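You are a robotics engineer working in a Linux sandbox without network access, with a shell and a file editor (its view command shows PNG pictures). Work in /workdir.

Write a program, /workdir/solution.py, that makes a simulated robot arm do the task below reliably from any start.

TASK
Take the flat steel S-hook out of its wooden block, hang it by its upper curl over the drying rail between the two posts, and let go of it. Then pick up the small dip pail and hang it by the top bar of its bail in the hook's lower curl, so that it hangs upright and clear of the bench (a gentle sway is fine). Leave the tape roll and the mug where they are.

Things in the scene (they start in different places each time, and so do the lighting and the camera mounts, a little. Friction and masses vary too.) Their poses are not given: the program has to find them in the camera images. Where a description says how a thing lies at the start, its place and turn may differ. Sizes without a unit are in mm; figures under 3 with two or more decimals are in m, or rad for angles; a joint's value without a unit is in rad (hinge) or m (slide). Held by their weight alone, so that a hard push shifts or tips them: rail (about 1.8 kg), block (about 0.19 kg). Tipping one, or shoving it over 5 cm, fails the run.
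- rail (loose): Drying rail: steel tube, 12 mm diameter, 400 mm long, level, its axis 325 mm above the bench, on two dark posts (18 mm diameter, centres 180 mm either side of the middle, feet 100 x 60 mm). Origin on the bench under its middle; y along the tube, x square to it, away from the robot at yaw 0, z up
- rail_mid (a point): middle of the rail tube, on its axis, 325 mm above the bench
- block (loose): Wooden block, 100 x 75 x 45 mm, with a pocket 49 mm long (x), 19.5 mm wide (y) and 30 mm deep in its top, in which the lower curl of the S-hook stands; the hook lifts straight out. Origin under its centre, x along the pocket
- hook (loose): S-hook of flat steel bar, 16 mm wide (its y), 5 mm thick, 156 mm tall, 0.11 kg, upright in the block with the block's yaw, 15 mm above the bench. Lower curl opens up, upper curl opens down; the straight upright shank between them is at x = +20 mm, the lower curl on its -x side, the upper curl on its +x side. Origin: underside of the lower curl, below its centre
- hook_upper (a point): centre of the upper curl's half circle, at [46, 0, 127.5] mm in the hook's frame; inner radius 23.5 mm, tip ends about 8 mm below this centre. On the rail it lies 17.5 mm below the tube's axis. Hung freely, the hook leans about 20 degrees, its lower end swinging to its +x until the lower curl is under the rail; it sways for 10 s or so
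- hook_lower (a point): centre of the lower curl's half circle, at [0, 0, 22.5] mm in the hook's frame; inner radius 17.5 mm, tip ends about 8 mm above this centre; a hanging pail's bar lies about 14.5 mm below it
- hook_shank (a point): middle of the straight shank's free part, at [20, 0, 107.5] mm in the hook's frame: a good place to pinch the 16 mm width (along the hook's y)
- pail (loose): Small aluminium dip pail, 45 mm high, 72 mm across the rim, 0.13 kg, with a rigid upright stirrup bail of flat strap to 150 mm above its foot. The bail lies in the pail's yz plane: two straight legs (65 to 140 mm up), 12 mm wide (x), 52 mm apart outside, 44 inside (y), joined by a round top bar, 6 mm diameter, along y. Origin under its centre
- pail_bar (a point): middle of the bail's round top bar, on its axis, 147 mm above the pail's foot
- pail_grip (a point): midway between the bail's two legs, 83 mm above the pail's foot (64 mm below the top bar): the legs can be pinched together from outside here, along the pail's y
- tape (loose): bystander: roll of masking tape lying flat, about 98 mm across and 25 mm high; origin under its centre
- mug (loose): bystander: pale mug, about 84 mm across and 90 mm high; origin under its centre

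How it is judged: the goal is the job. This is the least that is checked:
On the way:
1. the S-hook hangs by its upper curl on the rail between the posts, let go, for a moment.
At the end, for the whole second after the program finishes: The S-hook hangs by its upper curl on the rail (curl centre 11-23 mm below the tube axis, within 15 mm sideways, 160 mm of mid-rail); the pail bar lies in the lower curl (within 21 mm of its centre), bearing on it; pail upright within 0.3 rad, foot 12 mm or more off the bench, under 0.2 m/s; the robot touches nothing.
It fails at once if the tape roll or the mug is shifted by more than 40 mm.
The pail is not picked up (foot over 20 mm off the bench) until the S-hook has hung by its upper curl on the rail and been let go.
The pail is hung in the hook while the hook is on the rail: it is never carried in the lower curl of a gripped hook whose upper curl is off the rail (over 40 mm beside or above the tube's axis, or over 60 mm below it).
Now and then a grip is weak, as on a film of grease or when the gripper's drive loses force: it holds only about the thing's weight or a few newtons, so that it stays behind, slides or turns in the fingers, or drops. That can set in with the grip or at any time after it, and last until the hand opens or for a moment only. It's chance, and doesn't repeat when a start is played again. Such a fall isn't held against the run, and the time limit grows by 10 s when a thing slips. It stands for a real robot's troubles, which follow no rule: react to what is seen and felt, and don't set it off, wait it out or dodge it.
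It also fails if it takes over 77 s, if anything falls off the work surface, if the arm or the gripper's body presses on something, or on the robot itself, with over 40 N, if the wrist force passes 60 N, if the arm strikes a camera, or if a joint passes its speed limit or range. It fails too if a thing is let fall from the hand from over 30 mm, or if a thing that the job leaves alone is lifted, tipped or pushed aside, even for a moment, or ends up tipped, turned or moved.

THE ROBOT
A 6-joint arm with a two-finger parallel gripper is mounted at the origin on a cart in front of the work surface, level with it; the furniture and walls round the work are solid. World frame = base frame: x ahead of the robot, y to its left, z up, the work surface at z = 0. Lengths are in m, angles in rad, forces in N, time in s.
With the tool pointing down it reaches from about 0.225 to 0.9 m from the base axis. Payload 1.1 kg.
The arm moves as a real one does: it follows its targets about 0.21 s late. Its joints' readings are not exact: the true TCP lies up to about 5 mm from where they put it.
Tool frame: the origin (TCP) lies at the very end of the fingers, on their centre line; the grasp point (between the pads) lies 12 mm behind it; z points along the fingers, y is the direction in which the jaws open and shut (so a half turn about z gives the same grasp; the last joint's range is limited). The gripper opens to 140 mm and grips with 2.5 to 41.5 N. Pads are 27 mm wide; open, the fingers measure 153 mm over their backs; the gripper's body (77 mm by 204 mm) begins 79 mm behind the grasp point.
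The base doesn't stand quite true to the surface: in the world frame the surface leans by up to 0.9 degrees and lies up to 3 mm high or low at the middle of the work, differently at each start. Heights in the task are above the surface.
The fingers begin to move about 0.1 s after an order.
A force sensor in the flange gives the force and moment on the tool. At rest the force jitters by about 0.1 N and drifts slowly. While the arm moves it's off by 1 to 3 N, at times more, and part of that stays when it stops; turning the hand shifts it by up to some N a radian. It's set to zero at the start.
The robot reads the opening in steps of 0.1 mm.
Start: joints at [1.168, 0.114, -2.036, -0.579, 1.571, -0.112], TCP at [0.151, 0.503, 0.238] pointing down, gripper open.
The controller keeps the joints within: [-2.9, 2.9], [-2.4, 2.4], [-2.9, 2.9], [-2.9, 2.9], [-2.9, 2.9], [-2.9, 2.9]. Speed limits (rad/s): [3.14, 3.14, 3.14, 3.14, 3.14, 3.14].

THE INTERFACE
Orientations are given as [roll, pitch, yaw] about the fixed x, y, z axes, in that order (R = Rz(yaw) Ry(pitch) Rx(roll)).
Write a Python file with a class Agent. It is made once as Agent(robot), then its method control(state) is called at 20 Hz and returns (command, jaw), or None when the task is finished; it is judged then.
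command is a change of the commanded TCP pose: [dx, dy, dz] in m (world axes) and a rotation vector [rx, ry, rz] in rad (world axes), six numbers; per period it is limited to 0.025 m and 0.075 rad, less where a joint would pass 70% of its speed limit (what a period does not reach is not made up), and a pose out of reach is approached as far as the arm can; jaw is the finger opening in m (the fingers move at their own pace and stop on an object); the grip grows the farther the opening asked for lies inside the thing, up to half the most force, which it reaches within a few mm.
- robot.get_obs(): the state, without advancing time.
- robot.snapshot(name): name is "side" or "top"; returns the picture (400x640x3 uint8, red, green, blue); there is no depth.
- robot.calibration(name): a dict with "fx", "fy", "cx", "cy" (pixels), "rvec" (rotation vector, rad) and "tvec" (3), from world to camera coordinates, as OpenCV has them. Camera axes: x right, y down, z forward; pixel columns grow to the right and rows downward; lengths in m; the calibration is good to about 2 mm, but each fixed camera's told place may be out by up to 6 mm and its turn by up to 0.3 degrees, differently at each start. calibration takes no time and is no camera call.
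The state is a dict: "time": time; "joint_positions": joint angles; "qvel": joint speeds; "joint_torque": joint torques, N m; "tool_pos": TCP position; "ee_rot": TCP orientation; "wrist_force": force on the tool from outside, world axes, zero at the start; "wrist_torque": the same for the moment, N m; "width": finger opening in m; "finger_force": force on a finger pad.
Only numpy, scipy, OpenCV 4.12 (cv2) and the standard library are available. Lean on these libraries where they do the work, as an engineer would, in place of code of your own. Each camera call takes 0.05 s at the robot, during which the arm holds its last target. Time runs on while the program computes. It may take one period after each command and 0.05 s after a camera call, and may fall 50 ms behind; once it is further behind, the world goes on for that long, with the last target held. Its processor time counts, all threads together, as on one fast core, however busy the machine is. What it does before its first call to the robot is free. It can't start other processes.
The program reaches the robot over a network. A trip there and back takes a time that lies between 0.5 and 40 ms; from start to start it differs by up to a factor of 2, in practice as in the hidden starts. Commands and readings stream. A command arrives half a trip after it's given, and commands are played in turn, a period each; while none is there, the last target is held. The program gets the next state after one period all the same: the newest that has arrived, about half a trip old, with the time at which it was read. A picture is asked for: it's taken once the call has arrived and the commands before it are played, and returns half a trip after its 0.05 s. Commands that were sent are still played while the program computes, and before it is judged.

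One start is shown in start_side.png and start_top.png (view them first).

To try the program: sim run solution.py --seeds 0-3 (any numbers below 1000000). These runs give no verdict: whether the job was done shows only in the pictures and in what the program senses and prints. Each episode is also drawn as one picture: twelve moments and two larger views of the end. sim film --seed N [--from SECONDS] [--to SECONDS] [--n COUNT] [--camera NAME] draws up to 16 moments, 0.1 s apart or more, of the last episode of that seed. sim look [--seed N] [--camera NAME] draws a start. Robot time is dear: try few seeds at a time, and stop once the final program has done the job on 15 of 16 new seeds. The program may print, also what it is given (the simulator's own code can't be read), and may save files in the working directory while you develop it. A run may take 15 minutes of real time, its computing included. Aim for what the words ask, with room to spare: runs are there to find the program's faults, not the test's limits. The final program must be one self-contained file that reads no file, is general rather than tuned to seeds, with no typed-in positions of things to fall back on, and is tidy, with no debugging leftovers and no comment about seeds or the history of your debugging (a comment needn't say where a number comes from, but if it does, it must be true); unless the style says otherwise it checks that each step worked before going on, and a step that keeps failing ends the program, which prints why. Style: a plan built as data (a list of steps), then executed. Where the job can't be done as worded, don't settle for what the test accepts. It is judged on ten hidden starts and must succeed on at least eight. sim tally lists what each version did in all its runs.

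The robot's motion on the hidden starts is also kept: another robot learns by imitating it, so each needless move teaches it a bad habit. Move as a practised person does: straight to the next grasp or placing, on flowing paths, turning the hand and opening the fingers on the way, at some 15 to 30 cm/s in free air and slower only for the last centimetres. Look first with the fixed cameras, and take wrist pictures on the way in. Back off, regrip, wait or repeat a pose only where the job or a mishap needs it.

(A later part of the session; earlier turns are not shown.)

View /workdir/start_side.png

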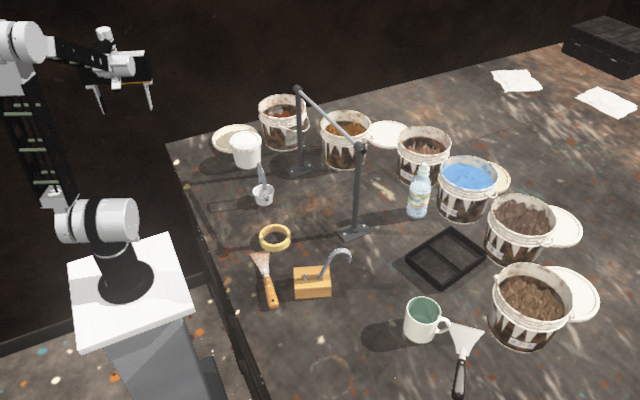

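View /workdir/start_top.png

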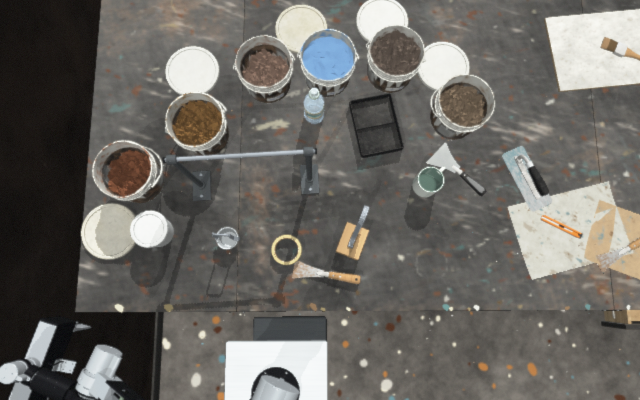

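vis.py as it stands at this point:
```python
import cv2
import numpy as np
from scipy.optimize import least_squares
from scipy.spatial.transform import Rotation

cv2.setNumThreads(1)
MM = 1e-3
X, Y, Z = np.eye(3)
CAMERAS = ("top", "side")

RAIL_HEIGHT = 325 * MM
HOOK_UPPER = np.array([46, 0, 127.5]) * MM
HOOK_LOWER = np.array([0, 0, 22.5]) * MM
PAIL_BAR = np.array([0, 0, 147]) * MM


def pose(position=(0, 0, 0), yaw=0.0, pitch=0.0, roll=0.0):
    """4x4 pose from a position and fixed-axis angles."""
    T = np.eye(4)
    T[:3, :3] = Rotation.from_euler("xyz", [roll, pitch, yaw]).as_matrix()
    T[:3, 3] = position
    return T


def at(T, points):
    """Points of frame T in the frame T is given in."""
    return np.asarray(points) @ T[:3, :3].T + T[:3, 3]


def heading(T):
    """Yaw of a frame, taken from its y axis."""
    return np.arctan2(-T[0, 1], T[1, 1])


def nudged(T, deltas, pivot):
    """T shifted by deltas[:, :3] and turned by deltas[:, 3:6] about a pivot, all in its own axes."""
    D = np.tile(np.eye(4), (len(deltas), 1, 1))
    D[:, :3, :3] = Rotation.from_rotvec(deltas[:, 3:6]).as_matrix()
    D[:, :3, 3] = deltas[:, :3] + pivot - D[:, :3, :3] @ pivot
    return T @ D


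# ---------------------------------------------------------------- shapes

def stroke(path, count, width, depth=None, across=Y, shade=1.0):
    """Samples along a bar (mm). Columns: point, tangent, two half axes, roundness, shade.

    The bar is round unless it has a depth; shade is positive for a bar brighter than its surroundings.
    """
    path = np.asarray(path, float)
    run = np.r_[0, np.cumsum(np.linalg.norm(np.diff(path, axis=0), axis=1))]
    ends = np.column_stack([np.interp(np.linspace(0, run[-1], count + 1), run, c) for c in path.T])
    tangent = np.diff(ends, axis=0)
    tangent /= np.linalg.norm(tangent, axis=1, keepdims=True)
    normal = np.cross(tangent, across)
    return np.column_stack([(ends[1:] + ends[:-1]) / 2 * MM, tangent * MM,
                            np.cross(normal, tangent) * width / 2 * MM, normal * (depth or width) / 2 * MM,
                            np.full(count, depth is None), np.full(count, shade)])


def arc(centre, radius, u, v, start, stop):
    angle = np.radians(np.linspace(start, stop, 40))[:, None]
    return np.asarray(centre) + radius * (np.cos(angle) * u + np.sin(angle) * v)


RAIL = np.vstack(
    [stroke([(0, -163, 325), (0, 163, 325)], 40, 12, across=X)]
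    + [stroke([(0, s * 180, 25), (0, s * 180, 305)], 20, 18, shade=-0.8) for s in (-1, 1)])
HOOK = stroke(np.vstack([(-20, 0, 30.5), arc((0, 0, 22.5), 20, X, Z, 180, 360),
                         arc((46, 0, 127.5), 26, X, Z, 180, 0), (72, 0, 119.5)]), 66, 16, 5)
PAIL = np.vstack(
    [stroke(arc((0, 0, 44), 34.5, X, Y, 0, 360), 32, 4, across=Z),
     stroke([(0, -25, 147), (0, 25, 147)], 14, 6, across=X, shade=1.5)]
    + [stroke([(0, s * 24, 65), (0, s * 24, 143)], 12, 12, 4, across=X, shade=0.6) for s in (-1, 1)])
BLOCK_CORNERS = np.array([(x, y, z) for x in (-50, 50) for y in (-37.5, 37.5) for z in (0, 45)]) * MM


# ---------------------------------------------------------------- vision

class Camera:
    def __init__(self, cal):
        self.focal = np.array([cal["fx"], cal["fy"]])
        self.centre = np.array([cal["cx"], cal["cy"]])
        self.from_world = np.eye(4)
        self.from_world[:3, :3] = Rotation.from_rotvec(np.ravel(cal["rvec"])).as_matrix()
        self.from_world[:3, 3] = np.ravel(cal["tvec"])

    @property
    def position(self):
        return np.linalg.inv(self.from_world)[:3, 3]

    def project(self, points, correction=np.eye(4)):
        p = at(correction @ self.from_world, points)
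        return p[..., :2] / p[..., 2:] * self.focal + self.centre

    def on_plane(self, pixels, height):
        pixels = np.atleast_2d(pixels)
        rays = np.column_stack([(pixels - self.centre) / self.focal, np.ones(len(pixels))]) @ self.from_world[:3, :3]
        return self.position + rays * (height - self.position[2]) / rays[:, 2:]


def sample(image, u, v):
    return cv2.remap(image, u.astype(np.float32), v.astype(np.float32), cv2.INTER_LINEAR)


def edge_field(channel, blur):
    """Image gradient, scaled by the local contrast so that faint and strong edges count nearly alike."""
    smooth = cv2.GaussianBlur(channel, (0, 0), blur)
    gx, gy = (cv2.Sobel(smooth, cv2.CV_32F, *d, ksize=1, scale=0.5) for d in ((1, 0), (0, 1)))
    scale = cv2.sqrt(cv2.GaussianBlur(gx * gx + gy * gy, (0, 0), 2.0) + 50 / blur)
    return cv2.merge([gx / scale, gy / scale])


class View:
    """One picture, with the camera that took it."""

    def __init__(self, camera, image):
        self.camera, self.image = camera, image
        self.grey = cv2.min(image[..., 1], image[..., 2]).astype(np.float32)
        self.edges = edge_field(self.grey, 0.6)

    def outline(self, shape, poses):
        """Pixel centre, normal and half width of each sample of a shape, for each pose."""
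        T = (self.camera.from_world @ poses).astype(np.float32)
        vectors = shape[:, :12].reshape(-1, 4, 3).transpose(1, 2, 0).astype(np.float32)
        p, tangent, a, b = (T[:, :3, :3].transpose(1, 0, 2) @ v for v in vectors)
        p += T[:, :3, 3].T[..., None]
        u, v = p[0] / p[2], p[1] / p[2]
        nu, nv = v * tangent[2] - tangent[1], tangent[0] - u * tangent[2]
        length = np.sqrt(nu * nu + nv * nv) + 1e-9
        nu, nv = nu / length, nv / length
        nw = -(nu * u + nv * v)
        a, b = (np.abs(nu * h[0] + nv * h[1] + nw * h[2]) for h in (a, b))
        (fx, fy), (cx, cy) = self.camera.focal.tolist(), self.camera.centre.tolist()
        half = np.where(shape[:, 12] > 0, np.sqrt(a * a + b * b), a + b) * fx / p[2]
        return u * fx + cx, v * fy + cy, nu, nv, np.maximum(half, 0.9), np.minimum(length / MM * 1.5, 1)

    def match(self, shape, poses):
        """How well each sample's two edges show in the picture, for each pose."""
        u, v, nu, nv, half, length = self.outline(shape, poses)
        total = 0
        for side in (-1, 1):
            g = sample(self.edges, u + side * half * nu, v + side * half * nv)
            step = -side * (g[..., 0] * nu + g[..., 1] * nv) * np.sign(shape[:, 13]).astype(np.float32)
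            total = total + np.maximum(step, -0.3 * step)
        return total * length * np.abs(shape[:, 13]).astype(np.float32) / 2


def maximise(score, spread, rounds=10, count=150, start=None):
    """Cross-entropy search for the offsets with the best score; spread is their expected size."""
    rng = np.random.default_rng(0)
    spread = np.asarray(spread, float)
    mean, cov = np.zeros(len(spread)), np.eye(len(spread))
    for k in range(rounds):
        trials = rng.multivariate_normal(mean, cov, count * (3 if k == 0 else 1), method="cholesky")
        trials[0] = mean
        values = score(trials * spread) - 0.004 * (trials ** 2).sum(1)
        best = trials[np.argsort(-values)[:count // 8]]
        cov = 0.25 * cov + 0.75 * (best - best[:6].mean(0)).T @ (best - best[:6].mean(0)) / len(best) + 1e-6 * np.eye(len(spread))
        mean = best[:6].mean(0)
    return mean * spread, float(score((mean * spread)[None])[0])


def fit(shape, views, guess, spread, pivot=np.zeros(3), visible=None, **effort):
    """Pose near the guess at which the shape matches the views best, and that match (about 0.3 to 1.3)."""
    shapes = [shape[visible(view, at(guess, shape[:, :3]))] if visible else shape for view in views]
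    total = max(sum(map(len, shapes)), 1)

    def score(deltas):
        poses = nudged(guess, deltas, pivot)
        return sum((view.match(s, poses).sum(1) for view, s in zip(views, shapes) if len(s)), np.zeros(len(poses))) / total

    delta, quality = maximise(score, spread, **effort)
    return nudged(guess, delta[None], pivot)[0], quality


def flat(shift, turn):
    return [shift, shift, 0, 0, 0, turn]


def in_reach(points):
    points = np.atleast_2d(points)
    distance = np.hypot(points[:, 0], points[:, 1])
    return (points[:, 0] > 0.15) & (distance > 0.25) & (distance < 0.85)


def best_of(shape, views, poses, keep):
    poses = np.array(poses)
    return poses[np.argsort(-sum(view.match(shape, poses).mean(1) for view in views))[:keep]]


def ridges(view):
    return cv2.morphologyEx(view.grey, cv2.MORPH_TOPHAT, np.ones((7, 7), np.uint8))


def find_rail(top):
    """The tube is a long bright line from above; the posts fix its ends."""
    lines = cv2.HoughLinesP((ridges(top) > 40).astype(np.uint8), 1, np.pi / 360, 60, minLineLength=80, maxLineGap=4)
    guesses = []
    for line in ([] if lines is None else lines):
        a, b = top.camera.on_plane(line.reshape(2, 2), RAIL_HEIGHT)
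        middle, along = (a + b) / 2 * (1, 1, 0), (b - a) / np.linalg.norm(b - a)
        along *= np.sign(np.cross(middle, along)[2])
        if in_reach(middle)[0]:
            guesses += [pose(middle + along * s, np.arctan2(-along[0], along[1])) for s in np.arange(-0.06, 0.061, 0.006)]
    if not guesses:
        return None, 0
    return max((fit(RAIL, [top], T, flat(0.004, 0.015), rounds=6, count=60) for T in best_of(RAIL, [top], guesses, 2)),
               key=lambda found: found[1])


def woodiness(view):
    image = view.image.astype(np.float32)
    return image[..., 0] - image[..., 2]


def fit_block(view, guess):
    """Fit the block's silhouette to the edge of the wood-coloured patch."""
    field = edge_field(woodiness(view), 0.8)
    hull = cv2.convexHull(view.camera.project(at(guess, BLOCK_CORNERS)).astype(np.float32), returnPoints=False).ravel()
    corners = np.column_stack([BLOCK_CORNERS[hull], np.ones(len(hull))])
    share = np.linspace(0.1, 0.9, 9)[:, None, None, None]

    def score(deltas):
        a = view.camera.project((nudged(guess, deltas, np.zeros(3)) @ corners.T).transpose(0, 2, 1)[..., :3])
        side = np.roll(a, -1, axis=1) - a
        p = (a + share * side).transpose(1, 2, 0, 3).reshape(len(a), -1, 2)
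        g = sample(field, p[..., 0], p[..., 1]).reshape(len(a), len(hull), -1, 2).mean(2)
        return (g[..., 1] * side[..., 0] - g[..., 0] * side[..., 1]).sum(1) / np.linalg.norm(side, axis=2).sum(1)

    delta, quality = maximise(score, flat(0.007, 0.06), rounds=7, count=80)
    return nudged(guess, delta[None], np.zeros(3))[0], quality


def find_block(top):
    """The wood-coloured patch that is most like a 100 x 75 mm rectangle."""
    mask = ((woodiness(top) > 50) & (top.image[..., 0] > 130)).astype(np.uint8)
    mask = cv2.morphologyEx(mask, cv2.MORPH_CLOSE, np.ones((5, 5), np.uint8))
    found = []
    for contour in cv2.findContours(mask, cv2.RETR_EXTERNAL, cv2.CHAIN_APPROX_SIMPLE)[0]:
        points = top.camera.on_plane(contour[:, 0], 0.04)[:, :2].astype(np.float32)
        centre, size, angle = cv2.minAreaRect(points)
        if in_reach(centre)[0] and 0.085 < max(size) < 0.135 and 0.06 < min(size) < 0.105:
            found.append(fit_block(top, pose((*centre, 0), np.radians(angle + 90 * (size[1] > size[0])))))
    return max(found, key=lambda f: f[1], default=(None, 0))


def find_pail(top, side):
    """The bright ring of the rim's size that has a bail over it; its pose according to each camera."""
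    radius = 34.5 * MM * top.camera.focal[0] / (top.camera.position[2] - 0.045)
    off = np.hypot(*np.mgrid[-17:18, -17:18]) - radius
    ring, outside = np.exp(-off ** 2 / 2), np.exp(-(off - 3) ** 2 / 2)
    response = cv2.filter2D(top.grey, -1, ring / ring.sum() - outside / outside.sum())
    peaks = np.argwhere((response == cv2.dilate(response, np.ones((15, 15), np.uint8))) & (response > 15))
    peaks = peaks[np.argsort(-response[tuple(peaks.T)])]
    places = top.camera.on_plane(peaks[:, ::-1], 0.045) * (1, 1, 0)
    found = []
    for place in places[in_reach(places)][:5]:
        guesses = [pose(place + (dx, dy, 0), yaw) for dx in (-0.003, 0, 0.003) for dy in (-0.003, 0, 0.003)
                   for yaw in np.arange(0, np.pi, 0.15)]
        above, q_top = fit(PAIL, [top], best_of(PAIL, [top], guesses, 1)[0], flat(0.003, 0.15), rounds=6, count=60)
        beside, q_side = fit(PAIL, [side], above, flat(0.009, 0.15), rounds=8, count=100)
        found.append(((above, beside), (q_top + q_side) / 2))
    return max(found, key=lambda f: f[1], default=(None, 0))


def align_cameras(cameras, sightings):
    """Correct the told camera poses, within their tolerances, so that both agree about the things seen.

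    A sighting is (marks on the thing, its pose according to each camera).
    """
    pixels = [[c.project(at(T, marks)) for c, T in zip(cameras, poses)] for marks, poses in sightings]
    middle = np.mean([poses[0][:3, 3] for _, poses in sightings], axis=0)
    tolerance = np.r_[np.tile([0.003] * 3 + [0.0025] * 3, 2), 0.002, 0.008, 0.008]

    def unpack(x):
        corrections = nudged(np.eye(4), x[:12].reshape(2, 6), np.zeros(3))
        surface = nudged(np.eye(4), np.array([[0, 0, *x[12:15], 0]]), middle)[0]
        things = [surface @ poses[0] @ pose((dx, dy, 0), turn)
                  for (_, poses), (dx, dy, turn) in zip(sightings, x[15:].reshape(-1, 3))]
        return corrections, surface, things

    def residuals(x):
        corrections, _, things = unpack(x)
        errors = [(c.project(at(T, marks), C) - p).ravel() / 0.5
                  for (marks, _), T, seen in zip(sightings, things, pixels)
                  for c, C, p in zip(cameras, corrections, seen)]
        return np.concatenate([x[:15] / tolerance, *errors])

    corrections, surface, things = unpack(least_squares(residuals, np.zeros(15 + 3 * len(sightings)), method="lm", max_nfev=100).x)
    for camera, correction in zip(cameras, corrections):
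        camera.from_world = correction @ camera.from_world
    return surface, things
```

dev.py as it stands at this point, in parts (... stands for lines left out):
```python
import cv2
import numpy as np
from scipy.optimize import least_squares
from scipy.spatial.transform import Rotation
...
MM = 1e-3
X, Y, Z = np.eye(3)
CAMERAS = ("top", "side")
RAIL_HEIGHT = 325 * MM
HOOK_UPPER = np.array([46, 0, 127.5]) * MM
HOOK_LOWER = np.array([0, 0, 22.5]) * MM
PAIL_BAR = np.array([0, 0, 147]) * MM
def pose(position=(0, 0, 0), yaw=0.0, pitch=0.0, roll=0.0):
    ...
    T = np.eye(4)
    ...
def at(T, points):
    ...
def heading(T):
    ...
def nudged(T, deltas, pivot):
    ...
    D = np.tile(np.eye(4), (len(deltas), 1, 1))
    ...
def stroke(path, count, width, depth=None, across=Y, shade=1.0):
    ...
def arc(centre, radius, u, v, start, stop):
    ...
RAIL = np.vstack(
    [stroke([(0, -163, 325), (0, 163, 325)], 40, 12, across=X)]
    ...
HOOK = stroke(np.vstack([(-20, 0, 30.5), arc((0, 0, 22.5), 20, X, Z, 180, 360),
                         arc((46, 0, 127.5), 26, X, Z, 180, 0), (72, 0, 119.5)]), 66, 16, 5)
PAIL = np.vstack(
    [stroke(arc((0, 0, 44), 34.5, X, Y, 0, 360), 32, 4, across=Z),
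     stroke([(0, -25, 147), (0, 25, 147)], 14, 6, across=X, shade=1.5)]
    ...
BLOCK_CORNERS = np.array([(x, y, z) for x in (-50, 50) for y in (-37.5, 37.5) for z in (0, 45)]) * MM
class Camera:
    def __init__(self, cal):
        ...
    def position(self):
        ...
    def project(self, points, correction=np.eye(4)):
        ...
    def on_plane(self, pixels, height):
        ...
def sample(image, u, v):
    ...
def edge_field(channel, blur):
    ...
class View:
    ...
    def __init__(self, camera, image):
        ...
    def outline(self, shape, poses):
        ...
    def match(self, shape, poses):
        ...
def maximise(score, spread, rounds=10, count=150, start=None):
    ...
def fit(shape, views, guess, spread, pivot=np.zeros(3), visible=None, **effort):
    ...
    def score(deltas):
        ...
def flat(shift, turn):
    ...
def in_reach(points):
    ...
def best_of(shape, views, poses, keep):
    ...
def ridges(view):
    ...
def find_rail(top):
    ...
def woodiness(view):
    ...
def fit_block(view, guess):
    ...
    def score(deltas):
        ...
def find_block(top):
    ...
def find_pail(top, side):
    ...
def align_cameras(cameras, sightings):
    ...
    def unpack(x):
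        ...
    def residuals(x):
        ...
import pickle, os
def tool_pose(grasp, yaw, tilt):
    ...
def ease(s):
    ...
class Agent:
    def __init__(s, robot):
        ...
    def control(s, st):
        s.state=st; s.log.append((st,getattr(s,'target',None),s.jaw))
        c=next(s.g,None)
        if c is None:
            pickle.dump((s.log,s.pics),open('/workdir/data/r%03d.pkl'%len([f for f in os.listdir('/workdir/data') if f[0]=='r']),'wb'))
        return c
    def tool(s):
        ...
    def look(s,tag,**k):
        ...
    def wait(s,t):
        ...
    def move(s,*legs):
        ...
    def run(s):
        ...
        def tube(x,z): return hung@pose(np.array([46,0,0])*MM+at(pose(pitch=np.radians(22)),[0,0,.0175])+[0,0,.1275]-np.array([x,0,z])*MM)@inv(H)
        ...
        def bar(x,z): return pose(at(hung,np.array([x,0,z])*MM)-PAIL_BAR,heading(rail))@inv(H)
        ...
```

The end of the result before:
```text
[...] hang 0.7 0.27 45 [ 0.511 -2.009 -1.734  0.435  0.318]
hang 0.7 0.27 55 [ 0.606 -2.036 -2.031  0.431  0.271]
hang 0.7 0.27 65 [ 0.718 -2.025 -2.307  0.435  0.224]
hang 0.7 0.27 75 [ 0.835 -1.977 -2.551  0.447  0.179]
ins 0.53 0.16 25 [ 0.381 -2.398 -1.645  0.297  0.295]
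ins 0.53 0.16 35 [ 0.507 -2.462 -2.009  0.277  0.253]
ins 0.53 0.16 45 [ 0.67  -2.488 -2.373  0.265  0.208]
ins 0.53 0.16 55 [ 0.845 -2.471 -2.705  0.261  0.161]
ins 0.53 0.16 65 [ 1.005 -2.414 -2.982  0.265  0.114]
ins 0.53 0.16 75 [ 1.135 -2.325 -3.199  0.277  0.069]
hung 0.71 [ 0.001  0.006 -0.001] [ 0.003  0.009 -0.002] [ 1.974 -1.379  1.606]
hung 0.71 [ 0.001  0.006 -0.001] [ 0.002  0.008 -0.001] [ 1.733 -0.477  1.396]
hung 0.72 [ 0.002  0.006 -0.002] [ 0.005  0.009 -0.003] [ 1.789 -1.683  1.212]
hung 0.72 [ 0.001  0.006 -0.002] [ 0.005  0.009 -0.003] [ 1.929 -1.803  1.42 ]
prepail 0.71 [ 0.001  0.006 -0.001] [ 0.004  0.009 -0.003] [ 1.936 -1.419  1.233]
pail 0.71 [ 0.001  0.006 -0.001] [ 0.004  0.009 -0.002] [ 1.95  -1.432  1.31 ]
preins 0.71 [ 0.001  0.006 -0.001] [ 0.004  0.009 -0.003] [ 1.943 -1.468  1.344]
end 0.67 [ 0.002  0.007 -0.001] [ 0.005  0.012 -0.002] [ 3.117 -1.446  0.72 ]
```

```bash
cd /workdir; python3 - <<'E'
s=open('vis.py').read()
s=s.replace('''def edge_field(channel, blur):
    """Image gradient, scaled by the local contrast so that faint and strong edges count nearly alike."""
    smooth = cv2.GaussianBlur(channel, (0, 0), blur)
    gx, gy = (cv2.Sobel(smooth, cv2.CV_32F, *d, ksize=1, scale=0.5) for d in ((1, 0), (0, 1)))
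    scale = cv2.sqrt(cv2.GaussianBlur(gx * gx + gy * gy, (0, 0), 2.0) + 50 / blur)
    return cv2.merge([gx / scale, gy / scale])
''','''def gradient(channel, blur):
    smooth = cv2.GaussianBlur(channel, (0, 0), blur)
    return [cv2.Sobel(smooth, cv2.CV_32F, *d, ksize=1, scale=0.5) for d in ((1, 0), (0, 1))]


def edge_field(channel, blur, background=None):
    """Image gradient, scaled by the local contrast so that faint and strong edges count nearly alike.

    Edges that the background picture has too are faded out.
    """
    gx, gy = gradient(channel, blur)
    gain = 1 / cv2.sqrt(cv2.GaussianBlur(gx * gx + gy * gy, (0, 0), 2.0) + 50 / blur)
    if background is not None:
        bx, by = gradient(background, blur)
        new = cv2.magnitude(gx - bx, gy - by)
        gain *= np.minimum(new / (cv2.magnitude(gx, gy) + 1), 1)
    return cv2.merge([gx * gain, gy * gain])
''')
s=s.replace('''    def __init__(self, camera, image):
        self.camera, self.image = camera, image
''','''    def __init__(self, camera, image, background=None):
        self.camera, self.image = camera, image
''').replace("edge_field(self.grey, 0.6)","edge_field(self.grey, 0.6, background)")
s=s.replace("rounds=10, count=150, start=None","rounds=10, count=150")
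s=s.replace("import cv2\n","from collections import Counter, namedtuple\n\nimport cv2\n")
open('vis.py','w').write(s)
E
cat > act.py <<'E'


def find_standing_hook(views, block):
    """The hook stands in the block's pocket, either way round and leaning on the pocket's edge."""
    guesses = [block @ pose((0, 0, 37.5 * MM), yaw, pitch) @ pose(-HOOK_LOWER)
               for yaw in (0, np.pi) for pitch in np.arange(-0.2, 0.6, 0.03)]
    return fit(HOOK, views, best_of(HOOK, views, guesses, 1)[0], [0.002, 0.001, 0.002, 0.01, 0.04, 0.01], HOOK_LOWER,
               visible=lambda view, points: points[:, 2] > block[2, 3] + 0.047)


def find_held(shape, views, expected, grip):
    """A thing in the fingers: about where it is expected, unless it clearly has slid or turned."""
    near = fit(shape, views, expected, [0.003, 0.004, 0.003, 0.01, 0.04, 0.01], grip)
    slips = np.array([(x, 0, z, 0, turn, 0) for x in np.arange(-0.012, 0.013, 0.004)
                      for z in np.arange(-0.064, 0.01, 0.004) for turn in np.arange(-0.96, 0.97, 0.08)])
    guesses = nudged(near[0], slips * (0, 0, 0, 1, 1, 1), grip) @ nudged(np.eye(4), slips * (1, 1, 1, 0, 0, 0), grip)
    far = max((fit(shape, views, T, [0.003, 0.003, 0.003, 0.01, 0.04, 0.01], grip, rounds=7, count=100)
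               for T in best_of(shape[::2], views, guesses, 3)), key=lambda found: found[1])
    return far if far[1] > near[1] + 0.04 else near


def find_hanging_hook(views, expected):
    """The hook on the rail: free to swing about its upper curl, and to lie a little along the tube."""
    guesses = nudged(expected, np.array([(0, y, 0, 0, turn, 0) for y in np.arange(-0.009, 0.01, 0.003)
                                         for turn in np.arange(-0.8, 0.81, 0.04)]), HOOK_UPPER)
    return fit(HOOK, views, best_of(HOOK, views, guesses, 1)[0], [0.002, 0.003, 0.002, 0.005, 0.03, 0.01], HOOK_UPPER)


# ---------------------------------------------------------------- the hand and the arm

def hand_pose(grasp_point, yaw, tilt):
    """Tool pose for a grasp point, with the fingers tilted forward from straight down."""
    return pose(grasp_point, yaw, -tilt, np.pi) @ pose(-GRASP_POINT)


def backed(tool, distance):
    return tool @ pose((0, 0, -distance))


def wrist_angle(tool):
    """The fourth joint's angle at a tool pose."""
    wrist = at(tool, (0, 0, -HAND_LENGTH))
    turn = np.arctan2(wrist[1], wrist[0]) - np.arcsin(SIDE_OFFSET / np.hypot(*wrist[:2]))
    ahead = np.array([np.cos(turn), np.sin(turn), 0])
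    tilt = np.arctan2(tool[:3, 2] @ ahead, -tool[2, 2])
    r, z = wrist @ ahead - WRIST_LINK * np.cos(tilt), wrist[2] - WRIST_LINK * np.sin(tilt) - SHOULDER_HEIGHT
    elbow = np.arccos(np.clip((r * r + z * z - UPPER_ARM ** 2 - FOREARM ** 2) / (2 * UPPER_ARM * FOREARM), -1, 1))
    shoulder = np.arctan2(r, z) - np.arctan2(FOREARM * np.sin(elbow), UPPER_ARM + FOREARM * np.cos(elbow))
    return np.pi / 2 - tilt - shoulder - elbow


def reachable(tool, pivot=None):
    """The pose, tilted about a world point towards straight down as far as the wrist's range needs."""
    pivot = GRASP_POINT if pivot is None else at(inv(tool), pivot)
    options = nudged(tool, np.outer(np.arange(0, 1, 0.02), (0, 0, 0, 0, 1, 0)), pivot)
    return next((T for T in options if wrist_angle(T) > -WRIST_RANGE), tool)


def body_clearance(tool, rail):
    """Distance between the gripper's body and the rail's tube and posts."""
    points = at(inv(tool) @ rail, RAIL[:, :3])
    return np.linalg.norm(np.maximum(np.abs(points - BODY_CENTRE) - BODY_HALF, 0), axis=1).min() - 0.009


def trajectory(start, legs):
    """Tool poses, one a period, along legs of (pose, speed), with smooth starts, stops and corners."""
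    steps, clock, last = [], 0.0, start
    for goal, speed in legs:
        shift = goal[:3, 3] - last[:3, 3]
        turn = Rotation.from_matrix(goal[:3, :3] @ last[:3, :3].T).as_rotvec()
        duration = max(np.linalg.norm(shift) / speed, np.linalg.norm(turn) / TURN_SPEED, PERIOD)
        steps.append((clock, duration, shift, turn))
        clock, last = clock + duration, goal
    window = np.hanning(SMOOTHING + 2)[1:-1]
    times = np.arange(2 - SMOOTHING, np.ceil(clock / PERIOD) + SMOOTHING) * PERIOD
    poses = np.tile(start, (len(times) - SMOOTHING + 1, 1, 1))
    for begin, duration, shift, turn in steps:
        progress = np.convolve(np.clip((times - begin) / duration, 0, 1), window / window.sum(), "valid")
        poses[:, :3, 3] += np.outer(progress, shift)
        poses[:, :3, :3] = Rotation.from_rotvec(np.outer(progress, turn)).as_matrix() @ poses[:, :3, :3]
    return poses


class Setback(Exception):
    """A step did not work."""


Step = namedtuple("Step", "name recovery resume", defaults=(None, None))

PLAN = [
    Step("survey", None, "survey"),
    Step("grip_hook", "recover_hook", "grip_hook"),
    Step("carry_hook", "recover_hook", "grip_hook"),
    Step("hang_hook", "recover_hook", "grip_hook"),
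    Step("release_hook", "recover_hook", "grip_hook"),
    Step("grip_pail", "recover_pail", "grip_pail"),
    Step("carry_pail", "recover_pail", "grip_pail"),
    Step("hang_pail", "recover_pail", "grip_pail"),
    Step("release_pail", "recover_pail", "grip_pail"),
]


class Agent:
    def __init__(self, robot):
        self.robot = robot
        self.cameras, self.backgrounds = {}, {}
        self.state = self.target = None
        self.jaw = 0.14
        self.held_width = None      # width of the thing in the fingers
        self.in_hand = None         # its pose in the tool frame
        self.side_error = 0.0       # how far along the tool's y the cameras see the fingers from where they are read
        self.way_out = []           # legs that clear the last release, run as the start of the next move
        self.rail = self.block = self.hook = self.pail = None
        self.commands = self.execute(PLAN)

    def control(self, state):
        self.state = state
        return next(self.commands, None)

    def execute(self, plan):
        self.target = self.tool
        names, failures, index = [step.name for step in plan], Counter(), 0
        while index < len(plan):
            step = plan[index]
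            try:
                yield from getattr(self, step.name)()
                index += 1
            except Setback as setback:
                failures[step.name] += 1
                print(f"{self.state['time']:.1f} s, {step.name}: {setback}")
                try:
                    if failures[step.name] >= TRIES:
                        raise Setback(f"{step.name} failed {TRIES} times")
                    if step.recovery:
                        yield from getattr(self, step.recovery)()
                except Setback as reason:
                    print(f"Stopped: {reason}")
                    return
                index = names.index(step.resume)
        print(f"Done at {self.state['time']:.1f} s: the pail hangs in the hook on the rail.")

    # ------------------------------------------------------------ sensing and moving

    @property
    def tool(self):
        roll, pitch, yaw = self.state["ee_rot"]
        return pose(self.state["tool_pos"], yaw, pitch, roll)

    def look(self, names=CAMERAS, fresh=False):
        """Take pictures; unless fresh, edges that were there at the start are left out."""
        images = [self.robot.snapshot(name) for name in names]
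        self.state = self.robot.get_obs()
        return [View(self.cameras[name], image, None if fresh else self.backgrounds.get(name))
                for name, image in zip(names, images)]

    def command(self, goal):
        turn = Rotation.from_matrix(goal[:3, :3] @ self.target[:3, :3].T).as_rotvec()
        change = np.r_[goal[:3, 3] - self.target[:3, 3], turn]
        self.target = goal
        yield change, self.jaw
        if self.held_width and self.state["width"] < self.held_width - 0.006:
            self.held_width = None
            raise Setback("it slipped out of the fingers")

    def wait(self, seconds):
        for _ in range(round(seconds / PERIOD)):
            yield from self.command(self.target)

    def move(self, *legs, force_limit=None):
        """Follow the legs; with a force limit, stop where something is felt and return False."""
        force = np.array(self.state["wrist_force"])
        for goal in trajectory(self.target, legs):
            yield from self.command(goal)
            if force_limit and np.linalg.norm(self.state["wrist_force"] - force) > force_limit:
                stop = self.tool
                for goal in trajectory(self.target, [(stop, FAST)])[2::2]:
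                    yield from self.command(goal)
                return False
        return True

    def settle(self):
        for _ in range(12):
            if np.abs(self.state["qvel"]).max() < 0.025:
                break
            yield from self.wait(PERIOD)

    def close_on(self, thing, width):
        self.jaw = 0.0
        for _ in range(24):
            before = self.state["width"]
            yield from self.wait(PERIOD)
            if self.state["width"] < width + 0.012 and abs(self.state["width"] - before) < 0.0003:
                break
        if abs(self.state["width"] - width) > 0.004:
            raise Setback(f"the fingers closed to {self.state['width'] / MM:.0f} mm, not {width / MM:.0f}")
        self.held_width, self.in_hand = width, inv(self.tool @ pose((0, self.side_error, 0))) @ thing
        self.in_hand[1, 3] += self.side_error

    def open_to(self, opening):
        self.held_width, self.jaw = None, opening
        for _ in range(20):
            yield from self.wait(PERIOD)
            if self.state["width"] > opening - 0.025:
                return
        raise Setback("the fingers did not open")

    def reach(self, grasp, opening, run_in):
        """Go to a grasp in one flowing move, the last stretch along the fingers."""
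        legs, self.way_out, self.jaw = self.way_out, [], opening
        grasp = grasp @ pose((0, -self.side_error, 0))
        yield from self.move(*legs, (reachable(backed(grasp, run_in)), FAST), (backed(grasp, 0.03), MEDIUM), (grasp, SLOW))
        yield from self.wait(0.1)

    def measure_held(self, shape, grip, views):
        thing, quality = find_held(shape, views, self.tool @ self.in_hand, at(inv(self.in_hand), GRASP_POINT))
        self.note("held", thing=thing, quality=quality, before=self.tool @ self.in_hand)
        if quality < SEEN_HELD:
            raise Setback("it cannot be seen in the fingers")
        self.in_hand = inv(self.tool) @ thing
        return thing

    def clear_of_rail(self, tool, distance):
        """The pose, drawn back if need be so that the fingers are at least this far before the rail."""
        excess = max(at(inv(self.rail), tool[:3, 3])[0] + distance, 0)
        return pose(-excess * self.rail[:3, 0]) @ tool

    def note(self, *a, **k):
        pass

    # ------------------------------------------------------------ the steps

    def survey(self):
        self.cameras = {name: Camera(self.robot.calibration(name)) for name in CAMERAS}
        top, side = views = self.look(fresh=True)
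        (rail, q_rail), (block, q_block), (pails, q_pail) = find_rail(top), find_block(top), find_pail(top, side)
        for name, quality, least in (("rail", q_rail, 0.5), ("block", q_block, 0.7), ("pail", q_pail, SEEN)):
            if quality < least:
                yield from self.wait(PERIOD)
                raise Setback(f"the {name} is not to be seen")
        rail_marks = np.array([(0, y, z) for y in (-0.18, 0.18) for z in (0.05, RAIL_HEIGHT)])
        self.surface, (rail, self.block, pail) = align_cameras([top.camera, side.camera], [
            (rail_marks, (rail, fit(RAIL, [side], rail, flat(0.008, 0.01), rounds=8, count=100)[0])),
            (BLOCK_CORNERS[1::2], (block, fit_block(side, block)[0])),
            (np.array([(0, 0, 0.045), PAIL_BAR]), pails)])
        self.rail, _ = fit(RAIL, views, rail, [0.002, 0.002, 0.002, 0, 0, 0.005])
        self.pail, _ = fit(PAIL, views, pail, [0.002, 0.002, 0.002, 0, 0, 0.08])
        self.hook, quality = find_standing_hook(views, self.block)
        self.note("survey", q=(q_rail, q_block, q_pail, quality))
        if quality < SEEN:
            raise Setback("the hook is not to be seen in the block")
        self.backgrounds = {name: view.grey for name, view in zip(CAMERAS, views)}

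    def grip_hook(self):
        """Pinch the shank with the hand as upright as the nearest post allows, to leave room for leaning the hook."""
        grasps = [reachable(hand_pose(at(self.hook, HOOK_GRIP), heading(self.hook), tilt)) for tilt in HOOK_TILTS]
        grasp = next((T for T in grasps if body_clearance(T, self.rail) > 0.02), grasps[-1])
        yield from self.reach(grasp, 0.06, 0.11)
        yield from self.close_on(self.hook, HOOK_WIDTH)

    def hook_at_rail(self, tube, lean):
        """Tool pose that puts this point of the held hook on the middle of the tube."""
        middle = self.rail @ pose((0, 0, RAIL_HEIGHT), 0, lean)
        return reachable(middle @ pose(-np.asarray(tube)) @ inv(self.in_hand), middle[:3, 3])

    def carry_hook(self):
        lifted = pose((0, 0, 0.055)) @ self.target
        yield from self.move((lifted, MEDIUM), (self.clear_of_rail(pose((0, 0, 0.02)) @ lifted, 0.13), FAST),
                             (self.hook_at_rail(TUBE_BEFORE, HOOK_LEAN), FAST))
        yield from self.settle()

    def hang_hook(self):
        """Pass the upper curl over the tube and lower it, leaning as it will hang so that it hardly sways."""
        hook = self.measure_held(HOOK, HOOK_GRIP, self.look())
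        self.side_error = at(self.in_hand, HOOK_GRIP)[1]
        for _ in range(TRIES):
            lean = lean_of(inv(self.rail) @ hook)
            lean += np.clip(HOOK_LEAN - lean, -0.2, 0.2)
            tube = at(inv(hook) @ self.rail, (0, 0, RAIL_HEIGHT))
            seat = HOOK_UPPER + at(pose(pitch=-lean), (0, 0, 0.0165))
            legs = [(self.hook_at_rail(seat, lean), SLOW)]
            if np.linalg.norm((tube - HOOK_UPPER)[::2]) > 0.024:
                legs.insert(0, (self.hook_at_rail(TUBE_ENTRY, lean), MEDIUM))
            if tube[0] > 0.07 and tube[2] > 0.105:
                legs.insert(0, (self.hook_at_rail(TUBE_BEFORE, lean), MEDIUM))
            free = yield from self.move(*legs, force_limit=CONTACT_FORCE)
            yield from self.settle()
            hook = self.measure_held(HOOK, HOOK_GRIP, self.look())
            x, _, z = at(inv(self.rail) @ hook, HOOK_UPPER) - (0, 0, RAIL_HEIGHT)
            self.note("seat", v=(x, z, lean_of(inv(self.rail) @ hook), free))
            if abs(x) < 0.008 and -0.024 < z < -0.008:
                self.hook = hook
                return
        raise Setback("the upper curl does not come to lie on the tube")

    def hanging_hook(self, views):
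        """Find the hook on the rail, where it was last seen."""
        along = at(inv(self.rail) @ self.hook, HOOK_UPPER)[1]
        expected = self.rail @ pose((0, along, RAIL_HEIGHT - 0.0175), 0, HOOK_LEAN) @ pose(-HOOK_UPPER)
        hook, quality = find_hanging_hook(views, expected)
        self.note("hanging", thing=hook, quality=quality, before=expected)
        if quality < SEEN_HELD:
            raise Setback("the hook is not hanging on the rail")
        return hook

    def release_hook(self):
        yield from self.open_to(0.07)
        self.hook = self.hanging_hook(self.look())
        self.way_out = [(reachable(pose(-0.07 * self.rail[:3, 0]) @ self.target), MEDIUM)]

    def grip_pail(self):
        if self.pail[:2, 0] @ self.pail[:2, 3] < 0:
            self.pail = self.pail @ pose(yaw=np.pi)
        yield from self.reach(reachable(hand_pose(at(self.pail, PAIL_GRIP), heading(self.pail), PAIL_TILT)), 0.095, 0.12)
        yield from self.close_on(self.pail, PAIL_WIDTH)

    def pail_at_hook(self, offset):
        """Tool pose that holds the pail upright, its bar at an offset (rail's axes) from the lower curl's centre."""
        bar = self.rail.copy()
        bar[:3, 3] = at(self.hook, HOOK_LOWER)
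        bar = bar @ pose(offset)
        return reachable(bar @ pose(-PAIL_BAR) @ inv(self.in_hand), bar[:3, 3])

    def carry_pail(self):
        lifted = pose((0, 0, 0.06)) @ self.target
        yield from self.move((lifted, MEDIUM), (self.clear_of_rail(lifted, 0.1), MEDIUM), (self.pail_at_hook(BAR_BEFORE), FAST))

    def hang_pail(self):
        """Pass the bar over the lower curl's tip and lower it into the curl."""
        yield from self.settle()
        views = self.look()
        self.hook = self.hanging_hook(views)
        self.measure_held(PAIL, PAIL_GRIP, views)
        free = yield from self.move((self.pail_at_hook(BAR_ENTRY), MEDIUM), (self.pail_at_hook(BAR_SEAT), SLOW), force_limit=CONTACT_FORCE)
        yield from self.settle()
        views = self.look()
        self.pail = self.measure_held(PAIL, PAIL_GRIP, views)
        self.note("bar", v=(*self.bar_in_curl(self.pail, self.hanging_hook(views)), free))

    def bar_in_curl(self, pail, hook):
        return (at(pail, PAIL_BAR) - at(hook, HOOK_LOWER)) @ self.rail[:3, :3]

    def release_pail(self):
        yield from self.open_to(0.095)
        yield from self.move((reachable(pose((0, 0, 0.02) - 0.075 * self.rail[:3, 0]) @ self.target), MEDIUM))
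        views = self.look()
        pail, quality = fit(PAIL, views, self.pail, [0.005, 0.004, 0.003, 0.03, 0.06, 0.05], PAIL_BAR)
        self.note("end", thing=pail, quality=quality, before=self.pail)
        self.note("bar", v=self.bar_in_curl(pail, self.hanging_hook(views)))

    def recover_hook(self):
        yield from self.wait(1)
        self.look()
        raise Setback("x")

    recover_pail = recover_hook
E
python3 - <<'E'
s=open('/workdir/vis.py').read()
s=s.replace("PAIL_BAR = np.array([0, 0, 147]) * MM\n",'''PAIL_BAR = np.array([0, 0, 147]) * MM
HOOK_WIDTH, PAIL_WIDTH = 16 * MM, 52 * MM
HOOK_LEAN = np.radians(-23)

GRASP_POINT = np.array([0, 0, -12]) * MM
BODY_CENTRE, BODY_HALF = np.array([0, 0, -136]) * MM, np.array([38.5, 102, 45]) * MM
SHOULDER_HEIGHT, SIDE_OFFSET, UPPER_ARM, FOREARM, WRIST_LINK, HAND_LENGTH = 0.2455, 0.0587, 0.4367, 0.3802, 0.1538, 0.233
WRIST_RANGE = 2.8

HOOK_GRIP, HOOK_TILTS = np.array([20, 0, 92]) * MM, np.radians(np.arange(25, 51, 2.5))
PAIL_GRIP, PAIL_TILT = np.array([0, 0, 93]) * MM, np.radians(38)
TUBE_BEFORE, TUBE_ENTRY = np.array([(118, 0, 80), (51, 0, 108)]) * MM
BAR_BEFORE, BAR_ENTRY, BAR_SEAT = np.array([(-75, 0, 19), (-5, 0, 19), (0, 0, -13)]) * MM

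PERIOD, SMOOTHING = 0.05, 9
FAST, MEDIUM, SLOW, TURN_SPEED = 0.27, 0.15, 0.06, 0.8
CONTACT_FORCE = 5.0
SEEN, SEEN_HELD = 0.5, 0.25
TRIES = 4
''').replace("import numpy as np\n","import numpy as np\nfrom numpy.linalg import inv\n")
s=s.replace("def nudged(",'''def lean_of(T):
    """How far a frame's z axis leans towards +x."""
    return np.arctan2(T[0, 2], T[2, 2])


def nudged(''')
open('/workdir/vis.py','w').write(s)
E
cat > devtail.py <<'E'

import pickle, os
np.set_printoptions(suppress=True,precision=1,linewidth=200)
Base=Agent
class Agent(Base):
    def __init__(s,robot):
        super().__init__(robot); s.log=[]; s.pics=[]
    def control(s,st):
        s.log.append((st,s.target,s.jaw))
        try: c=super().control(st)
        except Exception:
            s.dump(); raise
        if c is None or (st['time']>8 and len(s.log)%200==0): s.dump()
        return c
    def dump(s):
        if not hasattr(s,'fn'):
            s.fn='/workdir/data/r%03d.pkl'%len([f for f in os.listdir('/workdir/data') if f[0]=='r']); print(s.fn)
        pickle.dump((s.log,s.pics),open(s.fn,'wb'))
    def look(s,names=CAMERAS,**k):
        V=super().look(names,**k)
        s.pics.append(dict(t=s.state['time'],tool=s.tool,names=names,ims=[v.image for v in V],cams=[v.camera.__dict__ for v in V],notes=[],in_hand=s.in_hand,rail=s.rail,block=s.block,hook=s.hook,pail=s.pail,held=s.held_width))
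        return V
    def note(s,tag,**k):
        s.pics[-1]['notes'].append((tag,k))
        if 'thing' in k:
            rel=inv(k['before'])@k['thing']; p=np.array([.02,0,.1])
            print('%.1f'%s.state['time'],tag,'q%.2f'%k['quality'],(at(rel,p)-p)*1e3,Rotation.from_matrix(rel[:3,:3]).as_rotvec()*57.3)
        else: print('%.1f'%s.state['time'],tag,{a:np.round(np.array(b,float),4).tolist() for a,b in k.items()})
E
cat vis.py act.py devtail.py > dev.py; sim run dev.py --seeds 1-4
```

```text
seed 1: ran (21.17 s, 0.33 s of it while the program computed)
  peaks (forces smoothed over 0.04 s; joint_speed as a share of its limit): {'wrist_N': 1.98, 'joint_speed': 0.33}
  printed:
    0.1 survey {'q': [0.8029, 1.3369, 0.6698, 0.7889]}
    8.6 held q0.60 [ 2.2  7.6 -2.8] [ 1.1 -1.5 -0.5]
    10.4 held q0.51 [ 0.7  1.4 -1.2] [ 0.5 -0.6 -0.3]
    10.4 seat {'v': [0.0009, -0.0159, -0.415, 1.0]}
    /workdir/data/r003.pkl
    10.8 hanging q0.51 [ 2.8 -1.5 -4.5] [ 0.1 -5.1 -0. ]
    16.8 hanging q0.57 [-0.1 -0.1 -2.5] [ 0.1 -1.8 -0.1]
    16.8 held q0.46 [ 0.2 -0.8 -0.2] [ 0.1  1.3 -0. ]
    18.5 held q0.37 [ 1.   0.1 -0.4] [ 0.   0.1 -0.1]
    18.5 hanging q0.50 [ 2.   0.7 -4.1] [ 0.2 -4.4 -0.2]
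    18.5 bar {'v': [-0.0048, -0.0001, -0.0121, 1.0]}
    19.9 end q0.53 [-0.2 -0.5 -5.7] [ 0.3  1.6 -0.9]
    19.9 hanging q0.52 [ 0.1  0.2 -2.7] [ 0.1 -1.9 -0. ]
    19.9 bar {'v': [0.0021, 0.0001, -0.0171]}
    Done at 19.9 s: the pail hangs in the hook on the rail.
seed 2: ran (16.13 s, 0.26 s of it while the program computed)
  peaks (forces smoothed over 0.04 s; joint_speed as a share of its limit): {'wrist_N': 6.96, 'joint_speed': 0.29}
  printed:
    0.1 survey {'q': [0.8149, 1.3029, 0.7694, 0.8809]}
    8.1 held q0.64 [3.2 6.5 0.8] [-0.2  1.2  0.1]
    9.7 held q0.52 [0.4 0.7 0.1] [-0.3 -0.8  0.1]
    9.7 seat {'v': [0.009, 0.0522, -0.3645, 0.0]}
    /workdir/data/r001.pkl
    10.9 held q0.49 [-0.   0.6 -0. ] [ 0.  -0.1 -0.1]
    10.9 seat {'v': [0.0251, 0.0694, -0.351, 0.0]}
    12.3 held q0.48 [-0.  -0.2  0.1] [ 0.1  0.3 -0.1]
    12.3 seat {'v': [0.034, 0.0773, -0.3442, 0.0]}
    13.7 held q0.48 [ 0.2  0.3 -1. ] [-0.   0.2 -0.1]
    13.7 seat {'v': [0.0394, 0.0775, -0.3355, 0.0]}
    13.7 s, hang_hook: the upper curl does not come to lie on the tube
    Stopped: x
seed 3: ran (21.27 s, 0.42 s of it while the program computed)
  peaks (forces smoothed over 0.04 s; joint_speed as a share of its limit): {'wrist_N': 1.85, 'joint_speed': 0.31}
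  printed:
    0.1 survey {'q': [0.7713, 1.3261, 0.6573, 0.7498]}
    8.6 held q0.46 [ 1.2  0.2 -4. ] [ 0.3 -0.2 -0.1]
    10.3 held q0.41 [0.6 1.1 0.8] [ 0.1  0.  -0.2]
    10.3 seat {'v': [0.0003, -0.0143, -0.4032, 1.0]}
    /workdir/data/r002.pkl
    10.8 hanging q0.44 [13.1  3.1 -7.6] [  0.7 -22.7  -0.7]
    17.1 hanging q0.46 [ 1.6 -0.8 -0.3] [ 0.3 -2.8 -0.3]
    17.1 held q0.50 [2.3 2.9 0.5] [ 0.1 -1.   0.1]
    18.6 held q0.30 [ 1.7  2.  -1.2] [ 0.1 -1.3 -0.1]
    18.6 hanging q0.43 [ 1.5  0.1 -0.4] [ 0.3 -2.5 -0.3]
    18.6 bar {'v': [0.0013, 0.0028, -0.0133, 1.0]}
    19.9 end q0.51 [-4.2 -3.8 -0.9] [-0.9  0.6 -0.3]
    19.9 hanging q0.43 [1.  0.1 0. ] [ 0.2 -1.6 -0.3]
    19.9 bar {'v': [-0.0005, -0.0, -0.014]}
    Done at 19.9 s: the pail hangs in the hook on the rail.
seed 4: ran (21.11 s, 0.37 s of it while the program computed)
  peaks (forces smoothed over 0.04 s; joint_speed as a share of its limit): {'wrist_N': 1.87, 'joint_speed': 0.3}
  printed:
    0.1 survey {'q': [0.8253, 1.3443, 0.7003, 0.7441]}
    8.3 held q0.50 [-2.7  3.6  2.5] [ 0.   0.3 -0.1]
    10.1 held q0.44 [-0.5  0.7  0.9] [-0.3 -0.3  0. ]
    10.1 seat {'v': [-0.0011, -0.0145, -0.4095, 1.0]}
    10.6 hanging q0.40 [ 1.3 -0.8 -1. ] [-0.1 -2.   0.2]
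    /workdir/data/r004.pkl
    16.6 hanging q0.47 [ 0.   0.  -0.6] [-0.1 -1.6  0.1]
    16.6 held q0.55 [-1.9  2.4 -0.7] [0.  0.9 0.2]
    18.4 held q0.42 [ 1.1 -0.4 -1.5] [-0.   0.6  0.1]
    18.4 hanging q0.43 [ 0.   0.  -0.6] [-0.  -1.5  0.1]
    18.4 bar {'v': [0.0017, 0.0001, -0.013, 1.0]}
    19.8 end q0.52 [-1.3  0.2 -5.4] [-0.1  0.4  0.9]
    19.8 hanging q0.43 [-0.   0.5 -1. ] [-0.  -1.7 -0. ]
    19.8 bar {'v': [0.0003, -0.0003, -0.0179]}
    Done at 19.8 s: the pail hangs in the hook on the rail.
seed 1 drawn, picture: /workdir/pics/film_17_1.png
seed 2 drawn, picture: /workdir/pics/film_17_2.png
seed 3 drawn, picture: /workdir/pics/film_17_3.png
seed 4 drawn, picture: /workdir/pics/film_17_4.png
4 run
```

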